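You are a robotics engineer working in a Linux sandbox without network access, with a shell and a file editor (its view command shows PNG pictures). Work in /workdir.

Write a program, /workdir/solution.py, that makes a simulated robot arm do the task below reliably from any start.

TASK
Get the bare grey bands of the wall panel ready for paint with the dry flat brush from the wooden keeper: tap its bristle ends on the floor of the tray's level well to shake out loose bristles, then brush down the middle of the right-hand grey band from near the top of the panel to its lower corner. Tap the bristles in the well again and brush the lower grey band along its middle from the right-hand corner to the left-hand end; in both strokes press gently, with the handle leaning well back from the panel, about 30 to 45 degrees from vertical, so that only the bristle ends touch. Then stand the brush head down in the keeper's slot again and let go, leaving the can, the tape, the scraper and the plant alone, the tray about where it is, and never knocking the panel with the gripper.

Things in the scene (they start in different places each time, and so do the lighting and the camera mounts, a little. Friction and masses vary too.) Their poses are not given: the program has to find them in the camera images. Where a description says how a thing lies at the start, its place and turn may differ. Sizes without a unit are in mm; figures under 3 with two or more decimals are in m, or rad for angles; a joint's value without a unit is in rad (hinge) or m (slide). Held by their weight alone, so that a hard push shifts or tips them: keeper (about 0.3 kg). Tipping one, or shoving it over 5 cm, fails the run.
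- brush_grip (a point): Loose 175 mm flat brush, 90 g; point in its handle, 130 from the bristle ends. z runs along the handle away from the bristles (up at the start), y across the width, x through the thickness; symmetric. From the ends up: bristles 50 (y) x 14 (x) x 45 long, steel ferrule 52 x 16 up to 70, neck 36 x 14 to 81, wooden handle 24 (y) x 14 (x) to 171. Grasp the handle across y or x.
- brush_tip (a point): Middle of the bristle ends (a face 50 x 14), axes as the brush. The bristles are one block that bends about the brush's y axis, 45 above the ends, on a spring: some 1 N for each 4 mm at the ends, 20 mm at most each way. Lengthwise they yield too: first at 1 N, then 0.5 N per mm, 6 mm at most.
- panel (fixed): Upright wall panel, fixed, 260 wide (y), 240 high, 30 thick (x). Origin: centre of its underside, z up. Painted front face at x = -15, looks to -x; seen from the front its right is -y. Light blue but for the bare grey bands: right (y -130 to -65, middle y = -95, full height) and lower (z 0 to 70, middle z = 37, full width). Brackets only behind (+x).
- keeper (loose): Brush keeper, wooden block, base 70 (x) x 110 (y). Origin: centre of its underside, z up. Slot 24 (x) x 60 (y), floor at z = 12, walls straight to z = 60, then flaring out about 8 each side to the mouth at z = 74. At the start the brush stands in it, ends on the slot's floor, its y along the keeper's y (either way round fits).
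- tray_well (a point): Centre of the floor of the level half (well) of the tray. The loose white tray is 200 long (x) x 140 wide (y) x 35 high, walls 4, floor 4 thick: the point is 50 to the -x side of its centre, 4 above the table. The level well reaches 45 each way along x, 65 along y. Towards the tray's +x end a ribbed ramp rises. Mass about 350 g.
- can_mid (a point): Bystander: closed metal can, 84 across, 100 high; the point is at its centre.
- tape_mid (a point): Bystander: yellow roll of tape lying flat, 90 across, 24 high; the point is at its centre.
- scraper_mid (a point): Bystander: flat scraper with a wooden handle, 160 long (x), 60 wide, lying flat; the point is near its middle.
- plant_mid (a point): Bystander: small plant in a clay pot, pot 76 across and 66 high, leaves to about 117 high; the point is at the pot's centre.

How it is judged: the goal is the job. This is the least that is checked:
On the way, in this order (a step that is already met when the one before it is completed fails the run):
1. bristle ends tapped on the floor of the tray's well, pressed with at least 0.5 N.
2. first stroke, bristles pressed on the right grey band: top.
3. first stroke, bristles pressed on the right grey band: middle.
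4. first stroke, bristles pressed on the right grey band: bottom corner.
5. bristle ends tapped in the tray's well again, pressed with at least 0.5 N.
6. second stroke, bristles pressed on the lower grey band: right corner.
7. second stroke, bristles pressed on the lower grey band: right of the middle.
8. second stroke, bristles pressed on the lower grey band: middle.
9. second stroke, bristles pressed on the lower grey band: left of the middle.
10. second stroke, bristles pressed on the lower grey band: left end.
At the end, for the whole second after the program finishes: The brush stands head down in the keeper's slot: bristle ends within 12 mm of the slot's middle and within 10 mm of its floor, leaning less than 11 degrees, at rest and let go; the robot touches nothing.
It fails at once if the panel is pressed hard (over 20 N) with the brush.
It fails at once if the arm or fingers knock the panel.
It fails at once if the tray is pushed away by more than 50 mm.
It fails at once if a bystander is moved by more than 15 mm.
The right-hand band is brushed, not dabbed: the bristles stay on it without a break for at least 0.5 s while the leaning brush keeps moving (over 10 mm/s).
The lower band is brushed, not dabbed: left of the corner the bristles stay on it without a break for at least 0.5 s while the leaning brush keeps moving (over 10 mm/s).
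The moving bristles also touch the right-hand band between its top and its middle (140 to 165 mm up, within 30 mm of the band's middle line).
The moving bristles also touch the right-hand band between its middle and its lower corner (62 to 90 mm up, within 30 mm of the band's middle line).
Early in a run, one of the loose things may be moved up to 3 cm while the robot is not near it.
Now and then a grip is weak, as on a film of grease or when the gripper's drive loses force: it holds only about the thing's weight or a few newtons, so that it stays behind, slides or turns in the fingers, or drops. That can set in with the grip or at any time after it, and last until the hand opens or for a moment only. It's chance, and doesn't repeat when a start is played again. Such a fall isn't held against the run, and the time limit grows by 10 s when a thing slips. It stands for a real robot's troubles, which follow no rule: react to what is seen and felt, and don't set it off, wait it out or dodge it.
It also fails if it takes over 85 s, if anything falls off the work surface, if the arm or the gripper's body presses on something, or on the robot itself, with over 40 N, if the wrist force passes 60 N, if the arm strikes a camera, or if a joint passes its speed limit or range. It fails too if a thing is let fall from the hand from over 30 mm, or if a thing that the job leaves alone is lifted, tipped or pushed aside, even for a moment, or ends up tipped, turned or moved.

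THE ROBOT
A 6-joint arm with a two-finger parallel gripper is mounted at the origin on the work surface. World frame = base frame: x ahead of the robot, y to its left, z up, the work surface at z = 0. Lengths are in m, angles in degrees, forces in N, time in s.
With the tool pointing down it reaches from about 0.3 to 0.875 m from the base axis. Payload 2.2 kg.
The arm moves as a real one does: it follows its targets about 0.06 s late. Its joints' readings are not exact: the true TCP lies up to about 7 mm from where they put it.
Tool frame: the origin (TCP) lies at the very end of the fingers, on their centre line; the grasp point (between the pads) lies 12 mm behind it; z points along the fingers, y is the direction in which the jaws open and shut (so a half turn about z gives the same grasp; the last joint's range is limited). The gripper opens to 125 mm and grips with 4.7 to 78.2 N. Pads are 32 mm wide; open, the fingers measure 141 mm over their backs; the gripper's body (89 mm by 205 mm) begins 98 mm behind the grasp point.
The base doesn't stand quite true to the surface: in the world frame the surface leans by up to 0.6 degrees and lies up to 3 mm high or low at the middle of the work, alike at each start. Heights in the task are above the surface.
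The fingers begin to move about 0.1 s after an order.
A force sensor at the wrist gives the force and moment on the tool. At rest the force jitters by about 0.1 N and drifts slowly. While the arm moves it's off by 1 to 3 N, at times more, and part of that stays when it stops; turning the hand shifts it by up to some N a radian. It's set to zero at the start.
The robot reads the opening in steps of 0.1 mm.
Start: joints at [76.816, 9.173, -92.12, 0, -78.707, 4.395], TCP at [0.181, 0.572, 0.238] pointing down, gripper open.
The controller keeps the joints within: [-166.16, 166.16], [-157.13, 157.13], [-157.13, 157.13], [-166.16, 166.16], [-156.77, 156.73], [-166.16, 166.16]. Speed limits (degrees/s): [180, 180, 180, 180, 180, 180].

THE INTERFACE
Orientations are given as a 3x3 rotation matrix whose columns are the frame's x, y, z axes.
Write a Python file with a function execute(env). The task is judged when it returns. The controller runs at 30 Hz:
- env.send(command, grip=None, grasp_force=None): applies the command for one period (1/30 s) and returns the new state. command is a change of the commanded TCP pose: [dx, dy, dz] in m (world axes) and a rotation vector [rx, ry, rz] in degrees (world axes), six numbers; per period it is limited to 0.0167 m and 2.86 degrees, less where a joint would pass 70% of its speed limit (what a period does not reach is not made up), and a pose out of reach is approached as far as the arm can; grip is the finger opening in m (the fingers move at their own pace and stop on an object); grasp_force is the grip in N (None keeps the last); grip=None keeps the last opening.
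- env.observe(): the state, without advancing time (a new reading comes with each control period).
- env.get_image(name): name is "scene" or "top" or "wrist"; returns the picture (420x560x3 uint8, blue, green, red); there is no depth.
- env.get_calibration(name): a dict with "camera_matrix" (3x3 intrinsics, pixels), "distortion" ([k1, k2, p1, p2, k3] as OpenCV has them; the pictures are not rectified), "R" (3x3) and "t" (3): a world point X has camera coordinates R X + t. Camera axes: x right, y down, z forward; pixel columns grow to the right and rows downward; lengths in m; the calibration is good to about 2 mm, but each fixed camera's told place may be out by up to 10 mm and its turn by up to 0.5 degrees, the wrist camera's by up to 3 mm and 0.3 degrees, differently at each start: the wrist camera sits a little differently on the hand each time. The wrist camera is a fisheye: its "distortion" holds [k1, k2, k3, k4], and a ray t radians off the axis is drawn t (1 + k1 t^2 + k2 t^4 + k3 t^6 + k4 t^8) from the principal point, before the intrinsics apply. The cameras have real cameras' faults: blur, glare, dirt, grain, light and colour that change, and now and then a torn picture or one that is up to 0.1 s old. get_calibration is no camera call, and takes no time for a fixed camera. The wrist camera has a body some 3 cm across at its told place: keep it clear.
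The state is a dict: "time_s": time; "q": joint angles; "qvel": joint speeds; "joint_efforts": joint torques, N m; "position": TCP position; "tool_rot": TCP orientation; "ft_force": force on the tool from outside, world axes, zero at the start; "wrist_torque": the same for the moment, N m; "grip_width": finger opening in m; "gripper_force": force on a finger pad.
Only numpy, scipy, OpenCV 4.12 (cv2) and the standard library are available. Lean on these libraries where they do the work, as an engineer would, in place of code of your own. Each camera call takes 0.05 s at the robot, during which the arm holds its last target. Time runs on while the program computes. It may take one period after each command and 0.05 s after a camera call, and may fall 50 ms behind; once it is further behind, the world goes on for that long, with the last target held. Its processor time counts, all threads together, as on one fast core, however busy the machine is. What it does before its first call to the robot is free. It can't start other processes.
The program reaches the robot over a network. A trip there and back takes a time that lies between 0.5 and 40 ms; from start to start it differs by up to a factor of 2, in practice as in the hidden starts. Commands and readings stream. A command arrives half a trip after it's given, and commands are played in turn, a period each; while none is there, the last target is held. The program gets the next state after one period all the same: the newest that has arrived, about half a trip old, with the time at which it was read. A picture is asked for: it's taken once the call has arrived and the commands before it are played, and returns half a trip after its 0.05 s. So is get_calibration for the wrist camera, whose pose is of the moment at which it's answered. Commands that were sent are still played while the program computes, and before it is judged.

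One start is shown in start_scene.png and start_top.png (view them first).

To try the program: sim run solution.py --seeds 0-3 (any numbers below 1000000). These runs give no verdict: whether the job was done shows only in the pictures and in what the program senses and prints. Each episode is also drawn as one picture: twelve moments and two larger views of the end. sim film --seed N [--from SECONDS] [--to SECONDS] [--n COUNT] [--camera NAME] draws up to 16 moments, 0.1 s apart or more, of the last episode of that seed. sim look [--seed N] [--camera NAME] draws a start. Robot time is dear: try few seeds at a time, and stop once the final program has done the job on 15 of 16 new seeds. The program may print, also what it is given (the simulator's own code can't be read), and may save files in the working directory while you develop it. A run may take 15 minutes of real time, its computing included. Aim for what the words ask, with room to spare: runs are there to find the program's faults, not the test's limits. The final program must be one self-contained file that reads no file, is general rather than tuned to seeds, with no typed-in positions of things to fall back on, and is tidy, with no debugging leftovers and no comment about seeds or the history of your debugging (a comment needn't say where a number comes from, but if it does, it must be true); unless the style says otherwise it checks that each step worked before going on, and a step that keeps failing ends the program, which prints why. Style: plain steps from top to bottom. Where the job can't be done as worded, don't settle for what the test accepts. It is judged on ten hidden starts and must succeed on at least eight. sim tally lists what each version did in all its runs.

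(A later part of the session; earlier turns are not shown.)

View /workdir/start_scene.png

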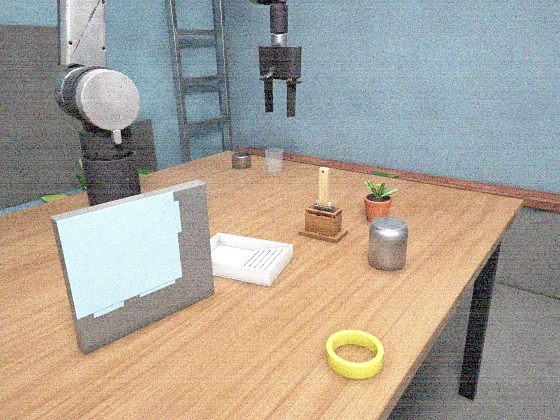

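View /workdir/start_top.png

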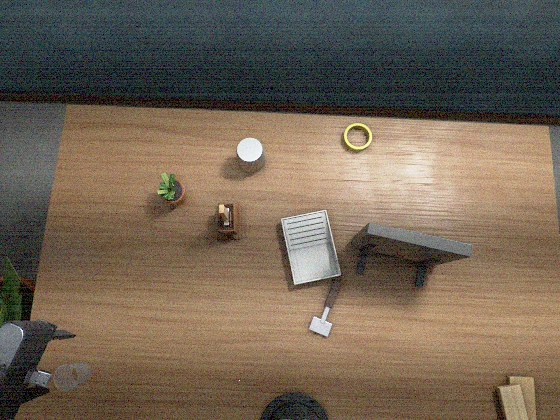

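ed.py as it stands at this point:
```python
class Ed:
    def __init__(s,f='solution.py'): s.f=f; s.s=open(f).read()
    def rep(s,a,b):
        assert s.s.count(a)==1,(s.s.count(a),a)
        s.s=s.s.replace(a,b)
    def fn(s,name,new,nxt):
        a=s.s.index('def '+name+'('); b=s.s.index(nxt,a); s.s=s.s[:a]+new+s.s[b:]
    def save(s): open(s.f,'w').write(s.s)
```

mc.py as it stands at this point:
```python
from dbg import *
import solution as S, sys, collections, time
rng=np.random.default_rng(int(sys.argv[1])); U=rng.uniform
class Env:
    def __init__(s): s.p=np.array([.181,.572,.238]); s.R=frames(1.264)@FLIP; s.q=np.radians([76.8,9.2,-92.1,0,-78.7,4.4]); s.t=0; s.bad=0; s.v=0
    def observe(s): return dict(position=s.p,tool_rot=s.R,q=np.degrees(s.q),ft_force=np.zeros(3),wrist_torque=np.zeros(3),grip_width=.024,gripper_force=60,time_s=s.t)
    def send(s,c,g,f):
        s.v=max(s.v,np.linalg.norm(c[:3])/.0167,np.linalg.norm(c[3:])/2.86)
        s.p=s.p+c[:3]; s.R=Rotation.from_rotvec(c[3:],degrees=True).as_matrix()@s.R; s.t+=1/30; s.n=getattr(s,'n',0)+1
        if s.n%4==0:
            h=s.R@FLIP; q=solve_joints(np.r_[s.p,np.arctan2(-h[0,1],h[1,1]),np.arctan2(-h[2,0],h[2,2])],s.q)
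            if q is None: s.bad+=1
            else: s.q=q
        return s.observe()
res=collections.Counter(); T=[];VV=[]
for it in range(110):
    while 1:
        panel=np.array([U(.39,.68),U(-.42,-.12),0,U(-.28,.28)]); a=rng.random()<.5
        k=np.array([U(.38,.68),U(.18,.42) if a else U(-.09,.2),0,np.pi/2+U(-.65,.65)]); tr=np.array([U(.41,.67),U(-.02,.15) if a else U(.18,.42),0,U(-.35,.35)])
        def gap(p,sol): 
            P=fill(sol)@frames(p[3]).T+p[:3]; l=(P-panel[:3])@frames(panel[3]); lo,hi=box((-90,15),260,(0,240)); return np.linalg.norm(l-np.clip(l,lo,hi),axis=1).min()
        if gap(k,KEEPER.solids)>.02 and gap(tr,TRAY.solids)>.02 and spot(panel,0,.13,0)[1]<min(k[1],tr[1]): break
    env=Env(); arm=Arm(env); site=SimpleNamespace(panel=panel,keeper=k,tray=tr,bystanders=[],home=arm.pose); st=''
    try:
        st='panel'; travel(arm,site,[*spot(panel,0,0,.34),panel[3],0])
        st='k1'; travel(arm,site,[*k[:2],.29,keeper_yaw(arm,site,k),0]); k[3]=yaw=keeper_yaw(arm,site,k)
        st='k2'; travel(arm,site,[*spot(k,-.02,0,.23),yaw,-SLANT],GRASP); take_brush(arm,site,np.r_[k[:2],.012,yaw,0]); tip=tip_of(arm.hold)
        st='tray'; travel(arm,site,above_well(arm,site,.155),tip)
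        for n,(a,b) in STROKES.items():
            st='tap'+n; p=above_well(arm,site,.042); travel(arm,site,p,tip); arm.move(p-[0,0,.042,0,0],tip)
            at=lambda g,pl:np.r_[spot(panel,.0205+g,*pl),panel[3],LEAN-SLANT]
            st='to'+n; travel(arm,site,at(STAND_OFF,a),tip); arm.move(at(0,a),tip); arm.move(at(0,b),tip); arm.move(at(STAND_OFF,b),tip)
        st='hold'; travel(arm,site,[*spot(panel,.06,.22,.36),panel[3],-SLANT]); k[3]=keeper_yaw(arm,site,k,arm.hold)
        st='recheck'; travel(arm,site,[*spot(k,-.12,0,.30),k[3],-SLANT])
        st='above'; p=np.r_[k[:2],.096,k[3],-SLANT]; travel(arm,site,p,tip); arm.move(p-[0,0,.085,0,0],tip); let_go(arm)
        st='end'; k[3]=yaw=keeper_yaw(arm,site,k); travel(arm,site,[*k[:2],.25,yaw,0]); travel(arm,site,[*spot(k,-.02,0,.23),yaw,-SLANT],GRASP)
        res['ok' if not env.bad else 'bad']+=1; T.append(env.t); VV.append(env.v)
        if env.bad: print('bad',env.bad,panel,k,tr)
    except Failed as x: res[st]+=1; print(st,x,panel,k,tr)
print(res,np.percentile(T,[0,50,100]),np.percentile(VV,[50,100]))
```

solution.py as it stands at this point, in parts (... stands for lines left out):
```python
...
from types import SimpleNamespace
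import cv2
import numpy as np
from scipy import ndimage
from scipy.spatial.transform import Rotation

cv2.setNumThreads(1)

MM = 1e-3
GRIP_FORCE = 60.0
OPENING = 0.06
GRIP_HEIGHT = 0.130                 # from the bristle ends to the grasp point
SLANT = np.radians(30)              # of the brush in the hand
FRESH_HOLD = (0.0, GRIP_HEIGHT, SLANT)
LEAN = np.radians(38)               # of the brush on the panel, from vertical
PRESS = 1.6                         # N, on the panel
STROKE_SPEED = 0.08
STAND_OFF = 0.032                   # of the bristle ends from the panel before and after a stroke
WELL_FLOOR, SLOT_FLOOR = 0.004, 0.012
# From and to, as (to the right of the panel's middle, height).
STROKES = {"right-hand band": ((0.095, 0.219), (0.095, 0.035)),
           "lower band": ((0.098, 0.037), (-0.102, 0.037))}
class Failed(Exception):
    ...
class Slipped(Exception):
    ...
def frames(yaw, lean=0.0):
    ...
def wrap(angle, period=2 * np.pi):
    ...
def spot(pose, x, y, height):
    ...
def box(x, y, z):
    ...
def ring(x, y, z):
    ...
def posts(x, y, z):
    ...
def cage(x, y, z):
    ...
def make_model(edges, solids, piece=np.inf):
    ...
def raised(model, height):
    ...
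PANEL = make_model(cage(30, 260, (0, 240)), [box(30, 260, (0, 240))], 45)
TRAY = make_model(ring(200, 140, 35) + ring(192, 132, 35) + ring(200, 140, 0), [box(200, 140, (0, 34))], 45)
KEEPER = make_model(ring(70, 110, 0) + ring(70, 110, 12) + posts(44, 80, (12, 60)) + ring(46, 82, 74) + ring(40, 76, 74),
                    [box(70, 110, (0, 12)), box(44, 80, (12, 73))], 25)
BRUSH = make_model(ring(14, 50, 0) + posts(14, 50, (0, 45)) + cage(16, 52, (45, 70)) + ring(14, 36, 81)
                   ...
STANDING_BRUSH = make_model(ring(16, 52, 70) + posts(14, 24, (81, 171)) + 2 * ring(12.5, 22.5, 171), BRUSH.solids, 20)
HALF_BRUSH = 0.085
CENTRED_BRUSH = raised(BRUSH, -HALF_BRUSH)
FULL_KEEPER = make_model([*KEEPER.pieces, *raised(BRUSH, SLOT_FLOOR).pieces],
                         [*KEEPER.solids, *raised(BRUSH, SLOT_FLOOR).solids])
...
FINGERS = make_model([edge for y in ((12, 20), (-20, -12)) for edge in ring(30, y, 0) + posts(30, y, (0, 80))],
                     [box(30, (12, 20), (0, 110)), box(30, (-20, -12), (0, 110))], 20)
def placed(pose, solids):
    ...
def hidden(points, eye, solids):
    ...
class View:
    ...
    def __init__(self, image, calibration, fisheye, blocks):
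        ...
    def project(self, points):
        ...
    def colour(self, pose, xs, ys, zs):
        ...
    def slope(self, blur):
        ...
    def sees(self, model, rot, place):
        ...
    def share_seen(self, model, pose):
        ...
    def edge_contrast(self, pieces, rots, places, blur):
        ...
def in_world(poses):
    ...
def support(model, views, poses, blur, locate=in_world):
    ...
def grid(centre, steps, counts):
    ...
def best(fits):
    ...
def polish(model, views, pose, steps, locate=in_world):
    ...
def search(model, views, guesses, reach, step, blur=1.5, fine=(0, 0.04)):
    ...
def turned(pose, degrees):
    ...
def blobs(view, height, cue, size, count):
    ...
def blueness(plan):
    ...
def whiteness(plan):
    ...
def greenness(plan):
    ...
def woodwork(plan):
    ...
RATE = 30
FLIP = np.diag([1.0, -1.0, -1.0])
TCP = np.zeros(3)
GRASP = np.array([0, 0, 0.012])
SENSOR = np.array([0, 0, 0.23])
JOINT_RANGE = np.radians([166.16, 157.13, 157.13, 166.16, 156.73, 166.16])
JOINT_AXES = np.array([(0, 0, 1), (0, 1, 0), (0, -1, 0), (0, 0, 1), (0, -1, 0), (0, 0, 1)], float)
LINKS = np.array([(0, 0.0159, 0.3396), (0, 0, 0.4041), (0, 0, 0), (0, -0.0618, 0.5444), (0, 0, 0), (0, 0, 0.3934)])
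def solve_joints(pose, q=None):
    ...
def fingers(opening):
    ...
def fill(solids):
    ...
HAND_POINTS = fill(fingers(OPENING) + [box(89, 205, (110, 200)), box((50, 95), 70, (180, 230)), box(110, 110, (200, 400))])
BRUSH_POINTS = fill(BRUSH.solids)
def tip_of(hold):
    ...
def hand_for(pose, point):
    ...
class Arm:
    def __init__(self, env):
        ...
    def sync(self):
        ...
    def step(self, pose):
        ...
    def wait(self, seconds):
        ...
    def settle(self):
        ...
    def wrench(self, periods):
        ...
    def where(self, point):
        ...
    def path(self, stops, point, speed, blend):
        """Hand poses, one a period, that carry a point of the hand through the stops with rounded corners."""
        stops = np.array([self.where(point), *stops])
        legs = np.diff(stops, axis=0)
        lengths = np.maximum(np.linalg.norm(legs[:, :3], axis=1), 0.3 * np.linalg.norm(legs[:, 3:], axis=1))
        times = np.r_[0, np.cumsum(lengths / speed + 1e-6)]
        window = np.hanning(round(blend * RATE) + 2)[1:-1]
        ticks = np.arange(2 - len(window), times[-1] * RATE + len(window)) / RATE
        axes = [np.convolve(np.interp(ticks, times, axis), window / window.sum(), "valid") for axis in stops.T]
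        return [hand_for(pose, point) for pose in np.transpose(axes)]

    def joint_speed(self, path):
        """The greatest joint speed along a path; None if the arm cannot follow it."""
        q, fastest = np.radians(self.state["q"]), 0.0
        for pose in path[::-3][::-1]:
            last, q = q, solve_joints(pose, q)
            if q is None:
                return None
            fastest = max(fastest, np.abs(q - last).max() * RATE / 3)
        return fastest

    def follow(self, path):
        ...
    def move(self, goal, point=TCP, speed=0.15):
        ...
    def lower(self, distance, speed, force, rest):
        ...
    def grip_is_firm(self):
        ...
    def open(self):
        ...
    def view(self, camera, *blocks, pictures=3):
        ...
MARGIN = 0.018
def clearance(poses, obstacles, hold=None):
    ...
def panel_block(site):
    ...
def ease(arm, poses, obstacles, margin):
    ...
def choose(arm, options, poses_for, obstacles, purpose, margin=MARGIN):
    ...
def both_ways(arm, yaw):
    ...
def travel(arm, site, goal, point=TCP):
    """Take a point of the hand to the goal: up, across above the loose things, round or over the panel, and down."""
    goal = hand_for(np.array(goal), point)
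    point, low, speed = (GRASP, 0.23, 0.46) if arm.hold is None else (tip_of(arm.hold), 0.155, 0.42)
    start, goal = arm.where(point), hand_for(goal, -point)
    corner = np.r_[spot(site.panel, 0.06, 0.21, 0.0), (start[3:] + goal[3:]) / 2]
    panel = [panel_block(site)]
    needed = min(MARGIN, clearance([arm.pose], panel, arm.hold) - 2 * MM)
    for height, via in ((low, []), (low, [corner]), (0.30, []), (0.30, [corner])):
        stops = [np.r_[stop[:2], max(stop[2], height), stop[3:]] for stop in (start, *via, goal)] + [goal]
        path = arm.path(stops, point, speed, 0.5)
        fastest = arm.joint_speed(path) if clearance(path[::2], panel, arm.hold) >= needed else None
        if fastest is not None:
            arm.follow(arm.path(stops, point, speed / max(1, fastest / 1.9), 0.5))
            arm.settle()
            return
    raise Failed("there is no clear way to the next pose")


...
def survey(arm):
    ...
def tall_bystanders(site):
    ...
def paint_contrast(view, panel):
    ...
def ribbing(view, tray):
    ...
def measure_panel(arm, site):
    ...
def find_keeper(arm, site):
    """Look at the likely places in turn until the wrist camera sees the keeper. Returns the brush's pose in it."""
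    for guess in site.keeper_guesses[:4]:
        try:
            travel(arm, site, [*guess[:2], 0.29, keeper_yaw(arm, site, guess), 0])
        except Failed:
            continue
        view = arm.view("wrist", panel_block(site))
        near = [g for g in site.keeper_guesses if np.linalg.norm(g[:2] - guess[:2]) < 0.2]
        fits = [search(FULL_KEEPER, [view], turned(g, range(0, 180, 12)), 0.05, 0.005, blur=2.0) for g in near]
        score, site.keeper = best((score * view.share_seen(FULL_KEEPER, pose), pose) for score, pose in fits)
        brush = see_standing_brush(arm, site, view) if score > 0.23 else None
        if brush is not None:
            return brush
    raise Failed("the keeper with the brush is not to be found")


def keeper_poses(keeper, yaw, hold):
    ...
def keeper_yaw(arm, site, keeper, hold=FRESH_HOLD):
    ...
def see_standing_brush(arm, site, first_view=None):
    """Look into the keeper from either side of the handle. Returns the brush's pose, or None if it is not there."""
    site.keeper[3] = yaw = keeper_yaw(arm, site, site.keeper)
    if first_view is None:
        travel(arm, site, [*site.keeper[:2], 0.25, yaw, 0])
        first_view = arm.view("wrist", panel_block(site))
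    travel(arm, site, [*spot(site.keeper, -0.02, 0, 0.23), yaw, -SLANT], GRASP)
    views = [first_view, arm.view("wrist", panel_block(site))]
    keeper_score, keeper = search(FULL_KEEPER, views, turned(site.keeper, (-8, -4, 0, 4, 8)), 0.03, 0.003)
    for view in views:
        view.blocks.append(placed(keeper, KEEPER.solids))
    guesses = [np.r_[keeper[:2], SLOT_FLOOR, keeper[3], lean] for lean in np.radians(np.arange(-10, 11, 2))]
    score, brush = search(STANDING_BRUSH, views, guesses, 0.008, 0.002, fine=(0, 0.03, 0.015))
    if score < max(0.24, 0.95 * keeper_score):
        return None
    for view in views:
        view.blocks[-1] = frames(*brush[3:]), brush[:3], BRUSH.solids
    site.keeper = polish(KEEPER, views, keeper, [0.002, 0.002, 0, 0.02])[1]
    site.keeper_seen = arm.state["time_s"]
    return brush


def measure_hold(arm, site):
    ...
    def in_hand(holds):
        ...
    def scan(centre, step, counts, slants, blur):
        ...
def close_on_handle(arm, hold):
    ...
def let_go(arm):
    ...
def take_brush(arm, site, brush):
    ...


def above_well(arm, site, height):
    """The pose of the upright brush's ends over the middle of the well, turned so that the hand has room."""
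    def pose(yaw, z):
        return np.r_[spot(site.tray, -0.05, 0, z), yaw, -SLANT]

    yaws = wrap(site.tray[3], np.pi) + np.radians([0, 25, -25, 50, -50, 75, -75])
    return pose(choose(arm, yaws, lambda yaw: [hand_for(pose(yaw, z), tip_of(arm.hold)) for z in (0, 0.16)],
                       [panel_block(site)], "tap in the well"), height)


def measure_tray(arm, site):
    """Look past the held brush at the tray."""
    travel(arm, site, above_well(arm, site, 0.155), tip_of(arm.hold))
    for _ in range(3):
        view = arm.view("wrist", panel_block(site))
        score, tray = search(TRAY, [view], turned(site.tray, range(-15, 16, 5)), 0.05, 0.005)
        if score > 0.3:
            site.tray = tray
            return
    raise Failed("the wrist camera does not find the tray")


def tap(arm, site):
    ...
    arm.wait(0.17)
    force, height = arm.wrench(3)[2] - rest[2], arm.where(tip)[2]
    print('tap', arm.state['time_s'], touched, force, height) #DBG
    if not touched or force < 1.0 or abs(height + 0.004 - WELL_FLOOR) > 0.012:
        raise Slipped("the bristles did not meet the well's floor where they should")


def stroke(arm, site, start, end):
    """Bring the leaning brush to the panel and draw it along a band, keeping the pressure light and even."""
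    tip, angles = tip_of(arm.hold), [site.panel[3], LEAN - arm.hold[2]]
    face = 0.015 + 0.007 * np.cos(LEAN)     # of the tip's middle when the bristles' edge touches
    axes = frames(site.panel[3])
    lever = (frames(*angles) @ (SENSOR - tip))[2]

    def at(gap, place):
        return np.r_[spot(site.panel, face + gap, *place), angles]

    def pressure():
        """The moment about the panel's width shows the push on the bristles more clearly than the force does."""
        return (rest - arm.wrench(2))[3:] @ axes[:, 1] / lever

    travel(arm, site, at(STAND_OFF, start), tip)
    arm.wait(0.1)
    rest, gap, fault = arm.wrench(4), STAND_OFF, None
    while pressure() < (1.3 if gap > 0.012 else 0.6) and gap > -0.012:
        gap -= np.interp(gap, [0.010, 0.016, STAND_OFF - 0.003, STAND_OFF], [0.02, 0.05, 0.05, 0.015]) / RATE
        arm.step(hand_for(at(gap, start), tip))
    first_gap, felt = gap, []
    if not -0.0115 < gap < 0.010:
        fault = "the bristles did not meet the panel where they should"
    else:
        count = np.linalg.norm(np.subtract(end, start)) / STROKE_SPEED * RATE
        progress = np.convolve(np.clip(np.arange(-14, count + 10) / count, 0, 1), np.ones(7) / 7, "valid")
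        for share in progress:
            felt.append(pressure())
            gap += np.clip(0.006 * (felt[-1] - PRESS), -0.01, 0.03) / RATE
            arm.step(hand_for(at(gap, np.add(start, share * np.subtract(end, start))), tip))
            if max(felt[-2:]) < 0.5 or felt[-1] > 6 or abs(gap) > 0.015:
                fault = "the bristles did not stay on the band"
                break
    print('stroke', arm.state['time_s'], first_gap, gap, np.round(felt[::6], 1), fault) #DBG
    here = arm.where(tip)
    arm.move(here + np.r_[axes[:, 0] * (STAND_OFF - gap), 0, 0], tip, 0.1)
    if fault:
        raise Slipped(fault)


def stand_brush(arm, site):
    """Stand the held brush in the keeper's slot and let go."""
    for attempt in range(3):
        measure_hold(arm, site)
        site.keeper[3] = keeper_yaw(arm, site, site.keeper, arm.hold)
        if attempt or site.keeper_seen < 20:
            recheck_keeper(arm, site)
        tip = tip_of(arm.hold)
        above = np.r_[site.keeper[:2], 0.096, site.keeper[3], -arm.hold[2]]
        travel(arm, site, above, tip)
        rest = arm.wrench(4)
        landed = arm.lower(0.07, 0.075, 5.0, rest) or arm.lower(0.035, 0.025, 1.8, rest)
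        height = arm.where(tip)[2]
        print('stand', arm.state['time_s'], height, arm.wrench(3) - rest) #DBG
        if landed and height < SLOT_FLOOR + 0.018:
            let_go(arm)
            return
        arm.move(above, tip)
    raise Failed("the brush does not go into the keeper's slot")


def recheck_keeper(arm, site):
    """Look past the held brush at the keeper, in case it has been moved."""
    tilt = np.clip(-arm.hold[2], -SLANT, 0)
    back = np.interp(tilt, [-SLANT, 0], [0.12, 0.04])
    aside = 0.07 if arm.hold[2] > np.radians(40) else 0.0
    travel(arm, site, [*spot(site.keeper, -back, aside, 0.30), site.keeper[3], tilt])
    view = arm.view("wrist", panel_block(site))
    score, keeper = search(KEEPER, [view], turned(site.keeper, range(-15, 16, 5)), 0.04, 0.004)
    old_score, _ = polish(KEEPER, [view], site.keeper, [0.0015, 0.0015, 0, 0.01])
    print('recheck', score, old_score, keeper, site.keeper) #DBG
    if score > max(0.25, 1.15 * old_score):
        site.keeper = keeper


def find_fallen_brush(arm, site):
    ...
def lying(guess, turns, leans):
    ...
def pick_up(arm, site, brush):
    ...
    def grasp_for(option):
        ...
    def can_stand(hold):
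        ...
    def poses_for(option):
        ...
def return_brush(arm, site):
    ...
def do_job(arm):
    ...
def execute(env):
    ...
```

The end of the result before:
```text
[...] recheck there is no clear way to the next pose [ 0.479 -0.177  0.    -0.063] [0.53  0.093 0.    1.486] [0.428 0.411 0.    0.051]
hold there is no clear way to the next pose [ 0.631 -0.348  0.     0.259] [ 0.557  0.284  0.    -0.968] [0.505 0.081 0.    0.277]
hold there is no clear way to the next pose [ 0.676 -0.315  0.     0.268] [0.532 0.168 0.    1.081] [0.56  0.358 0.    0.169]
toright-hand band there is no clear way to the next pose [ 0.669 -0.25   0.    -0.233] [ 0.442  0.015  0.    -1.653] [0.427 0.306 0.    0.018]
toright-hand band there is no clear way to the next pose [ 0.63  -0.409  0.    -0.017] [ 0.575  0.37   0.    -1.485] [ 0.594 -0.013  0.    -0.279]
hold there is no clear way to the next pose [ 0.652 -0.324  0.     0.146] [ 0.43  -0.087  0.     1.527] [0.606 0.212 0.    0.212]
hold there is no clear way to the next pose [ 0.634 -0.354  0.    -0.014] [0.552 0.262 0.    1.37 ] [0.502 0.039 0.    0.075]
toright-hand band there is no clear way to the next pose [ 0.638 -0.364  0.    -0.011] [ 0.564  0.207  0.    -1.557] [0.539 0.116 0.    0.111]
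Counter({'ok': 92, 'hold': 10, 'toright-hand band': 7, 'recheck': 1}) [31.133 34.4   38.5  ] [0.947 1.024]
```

```bash
cd /workdir; python3 - <<'E'
from ed import Ed
e=Ed()
e.rep('SLANT = np.radians(30)              # of the brush in the hand','SLANT = np.radians(34)              # of the brush in the hand')
e.rep('LEAN = np.radians(38)               # of the brush on the panel, from vertical','LEANS = np.radians([38, 36, 34])    # of the brush on the panel, from vertical; the lesser ones reach further\nLOOK_TILT = np.radians(-30)         # of the hand, with the wrist camera about above the fingertips')
e.rep('0.23), yaw, -SLANT], GRASP)','0.23), yaw, LOOK_TILT], GRASP)')
e.rep('0.3 * np.linalg.norm(legs[:, 3:]','0.32 * np.linalg.norm(legs[:, 3:]')
e.rep('''    def joint_speed(self, path):
        """The greatest joint speed along a path; None if the arm cannot follow it."""
        q, fastest = np.radians(self.state["q"]), 0.0
''','''    def haste(self, path):
        """The greatest TCP or joint speed along a path, as a share of what is allowed; None if it is out of reach."""
        q = np.radians(self.state["q"])
        fastest = np.linalg.norm(np.diff(path, axis=0)[:, :3], axis=1).max() * RATE / 0.48
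''')
e.rep('np.abs(q - last).max() * RATE / 3)','np.abs(q - last).max() * RATE / 3 / 1.9)')
e.rep('''        fastest = arm.joint_speed(path) if clearance(path[::2], panel, arm.hold) >= needed else None
        if fastest is not None:
            arm.follow(arm.path(stops, point, speed / max(1, fastest / 1.9), 0.5))''','''        haste = arm.haste(path) if clearance(path[::2], panel, arm.hold) >= needed else None
        if haste is not None:
            arm.follow(arm.path(stops, point, speed / max(1, haste), 0.5))''')
e.rep('[0, 25, -25, 50, -50, 75, -75]','[0, 25, -25, 50, -50, 75, -75, 100, -100]')
e.rep('''    travel(arm, site, above_well(arm, site, 0.155), tip_of(arm.hold))
''','''    travel(arm, site, above_well(arm, site, 0.155) + [0, 0, 0, 0, SLANT + LOOK_TILT], tip_of(arm.hold))
''')
a=e.s.index('def stroke('); b=e.s.index('def stand_brush')
e.s=e.s[:a]+'''def at_panel(site, gap, place, lean):
    """The pose of the bristle ends at a place on the panel, with their edge a gap away from it."""
    return np.r_[spot(site.panel, 0.015 + 0.007 * np.cos(lean) + gap, *place), site.panel[3], lean - SLANT]


def stroke(arm, site, start, end):
    """Bring the leaning brush to the panel and draw it along a band, keeping the pressure light and even."""
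    tip, axes = tip_of(arm.hold), frames(site.panel[3])
    lean = choose(arm, LEANS, lambda a: [hand_for(at_panel(site, STAND_OFF, p, a), tip) for p in (start, end)],
                  [panel_block(site)], "brush the panel", margin=0.01)
    travel(arm, site, at_panel(site, STAND_OFF, start, lean), tip)
    arm.wait(0.1)
    rest, lever = arm.wrench(4), (frames(*arm.pose[3:]) @ (SENSOR - tip))[2]

    def pressure():
        """The moment about the panel's width shows the push on the bristles more clearly than the force does."""
        return (rest - arm.wrench(2))[3:] @ axes[:, 1] / lever

    gap, fault = STAND_OFF, None
    while pressure() < (1.3 if gap > 0.012 else 0.6) and gap > -0.012:
        gap -= np.interp(gap, [0.010, 0.016, STAND_OFF - 0.003, STAND_OFF], [0.02, 0.05, 0.05, 0.015]) / RATE
        arm.step(hand_for(at_panel(site, gap, start, lean), tip))
    first_gap, felt = gap, [] #DBG
    place, last_push = np.array(start), PRESS
    if not -0.0115 < gap < 0.010:
        fault = "the bristles did not meet the panel where they should"
    else:
        # The stroke starts and ends gently, after a moment in which the pressure builds up.
        periods = np.linalg.norm(np.subtract(end, start)) / STROKE_SPEED * RATE
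        for share in np.convolve(np.clip(np.arange(-14, periods + 10) / periods, 0, 1), np.ones(7) / 7, "valid"):
            push = pressure()
            felt.append(push) #DBG
            if max(push, last_push) < 0.5 or push > 6 or abs(gap) > 0.015:
                fault = "the bristles did not stay on the band"
                break
            gap += np.clip(0.006 * (push - PRESS), -0.01, 0.03) / RATE
            place, last_push = start + share * np.subtract(end, start), push
            arm.step(hand_for(at_panel(site, gap, place, lean), tip))
    print('stroke', arm.state['time_s'], np.degrees(lean), first_gap, gap, np.round(felt[::6], 1), fault) #DBG
    away = [at_panel(site, STAND_OFF, place, lean), at_panel(site, STAND_OFF, np.maximum(place, (0.0, 0.07)), lean)]
    arm.follow(arm.path(away, tip, 0.2, 0.3))
    if fault:
        raise Slipped(fault)


'''+e.s[b:]
a=e.s.index('    tilt = np.clip(-arm.hold[2], -SLANT, 0)'); b=e.s.index('    view = arm.view',a)
e.s=e.s[:a]+'''    tilt = np.clip(-arm.hold[2], LOOK_TILT, 0)
    aside = 0.07 if arm.hold[2] > np.radians(42) else 0.0
    poses = [np.r_[spot(site.keeper, -np.interp(tilt, [LOOK_TILT, 0], [back, 0.04]), aside, height), site.keeper[3], tilt]
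             for back, height in ((0.12, 0.30), (0.15, 0.42))]
    travel(arm, site, choose(arm, poses, lambda pose: [pose], [panel_block(site)], "look at the keeper", margin=0.03))
'''+e.s[b:]
e.save()
e=Ed('mc.py')
e.rep("""            at=lambda g,pl:np.r_[spot(panel,.0205+g,*pl),panel[3],LEAN-SLANT]
""","""            st='lean'+n; lean=choose(arm,LEANS,lambda l:[hand_for(at_panel(site,STAND_OFF,p,l),tip) for p in (a,b)],[panel_block(site)],'brush',margin=.01); res[round(np.degrees(lean))]+=1
            at=lambda g,pl:at_panel(site,g,pl,lean)
""")
e.rep("arm.move(at(STAND_OFF,b),tip)","arm.follow(arm.path([at(STAND_OFF,b),at(STAND_OFF,np.maximum(b,(0,.07)))],tip,.2,.3))")
e.rep("travel(arm,site,[*spot(k,-.12,0,.30),k[3],-SLANT])","travel(arm,site,choose(arm,[np.r_[spot(k,-b,0,h),k[3],LOOK_TILT] for b,h in ((.12,.3),(.15,.42))],lambda p:[p],[panel_block(site)],'look',margin=.03))")
e.s=e.s.replace('yaw,-SLANT],GRASP','yaw,LOOK_TILT],GRASP').replace("above_well(arm,site,.155)","above_well(arm,site,.155)+[0,0,0,0,SLANT+LOOK_TILT]").replace("print(st,x,panel","print(st,x,round(np.hypot(*panel[:2]),3),panel")
e.save()
E
export OMP_NUM_THREADS=1 OPENBLAS_NUM_THREADS=1; for i in 1 2 3 4; do python3 mc.py $i > mc$i.txt & done; wait; cat mc?.txt
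```

```text
leanlower band there is no clear pose within reach to brush 0.767 [ 0.672 -0.369  0.     0.064] [ 0.408  0.23   0.    -0.932] [ 0.599  0.128  0.    -0.315]
leanlower band there is no clear pose within reach to brush 0.775 [ 0.667 -0.395  0.    -0.103] [ 0.391 -0.08   0.     0.979] [ 0.636  0.26   0.    -0.127]
leanlower band there is no clear pose within reach to brush 0.76 [ 0.648 -0.397  0.     0.2  ] [0.442 0.297 0.    1.549] [ 0.661  0.108  0.    -0.028]
Counter({38: 203, 'ok': 107, 34: 8, 36: 6, 'leanlower band': 3}) [31.633 35.433 40.1  ] [0.938 0.963]
leanright-hand band there is no clear pose within reach to brush 0.793 [ 0.679 -0.409  0.    -0.043] [ 0.6   -0.009  0.    -1.169] [0.507 0.228 0.    0.012]
leanlower band there is no clear pose within reach to brush 0.763 [ 0.658 -0.385  0.     0.135] [0.488 0.29  0.    1.522] [ 0.616  0.03   0.    -0.027]
leanlower band there is no clear pose within reach to brush 0.779 [ 0.676 -0.387  0.     0.037] [ 0.665  0.21   0.    -1.029] [ 0.578  0.012  0.    -0.06 ]
Counter({38: 199, 'ok': 107, 34: 9, 36: 8, 'leanlower band': 2, 'leanright-hand band': 1}) [32.167 35.533 38.8  ] [0.938 0.96 ]
leanlower band there is no clear pose within reach to brush 0.78 [ 0.665 -0.407  0.     0.195] [ 0.446  0.194  0.    -1.082] [ 0.598  0.206  0.    -0.037]
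leanright-hand band there is no clear pose within reach to brush 0.778 [ 0.68  -0.379  0.    -0.09 ] [ 0.518  0.261  0.    -1.067] [ 0.459  0.15   0.    -0.075]
leanright-hand band there is no clear pose within reach to brush 0.787 [ 0.679 -0.399  0.    -0.225] [ 0.66   0.071  0.    -0.97 ] [ 0.493  0.418  0.    -0.202]
Counter({38: 202, 'ok': 107, 34: 7, 36: 6, 'leanright-hand band': 2, 'leanlower band': 1}) [31.433 35.167 38.933] [0.938 0.962]
leanlower band there is no clear pose within reach to brush 0.78 [ 0.661 -0.414  0.     0.26 ] [0.632 0.252 0.    1.432] [ 0.444 -0.014  0.     0.177]
leanlower band there is no clear pose within reach to brush 0.762 [ 0.655 -0.389  0.     0.001] [ 0.529 -0.072  0.    -1.546] [0.444 0.191 0.    0.285]
leanlower band there is no clear pose within reach to brush 0.775 [ 0.663 -0.402  0.     0.047] [0.576 0.414 0.    1.107] [0.51  0.038 0.    0.147]
recheck there is no clear pose within reach to look 0.746 [ 0.626 -0.406  0.    -0.164] [ 0.668  0.363  0.    -1.406] [0.661 0.047 0.    0.211]
Counter({38: 205, 'ok': 106, 34: 6, 36: 6, 'leanlower band': 3, 'recheck': 1}) [32.067 35.433 39.133] [0.938 0.96 ]
```

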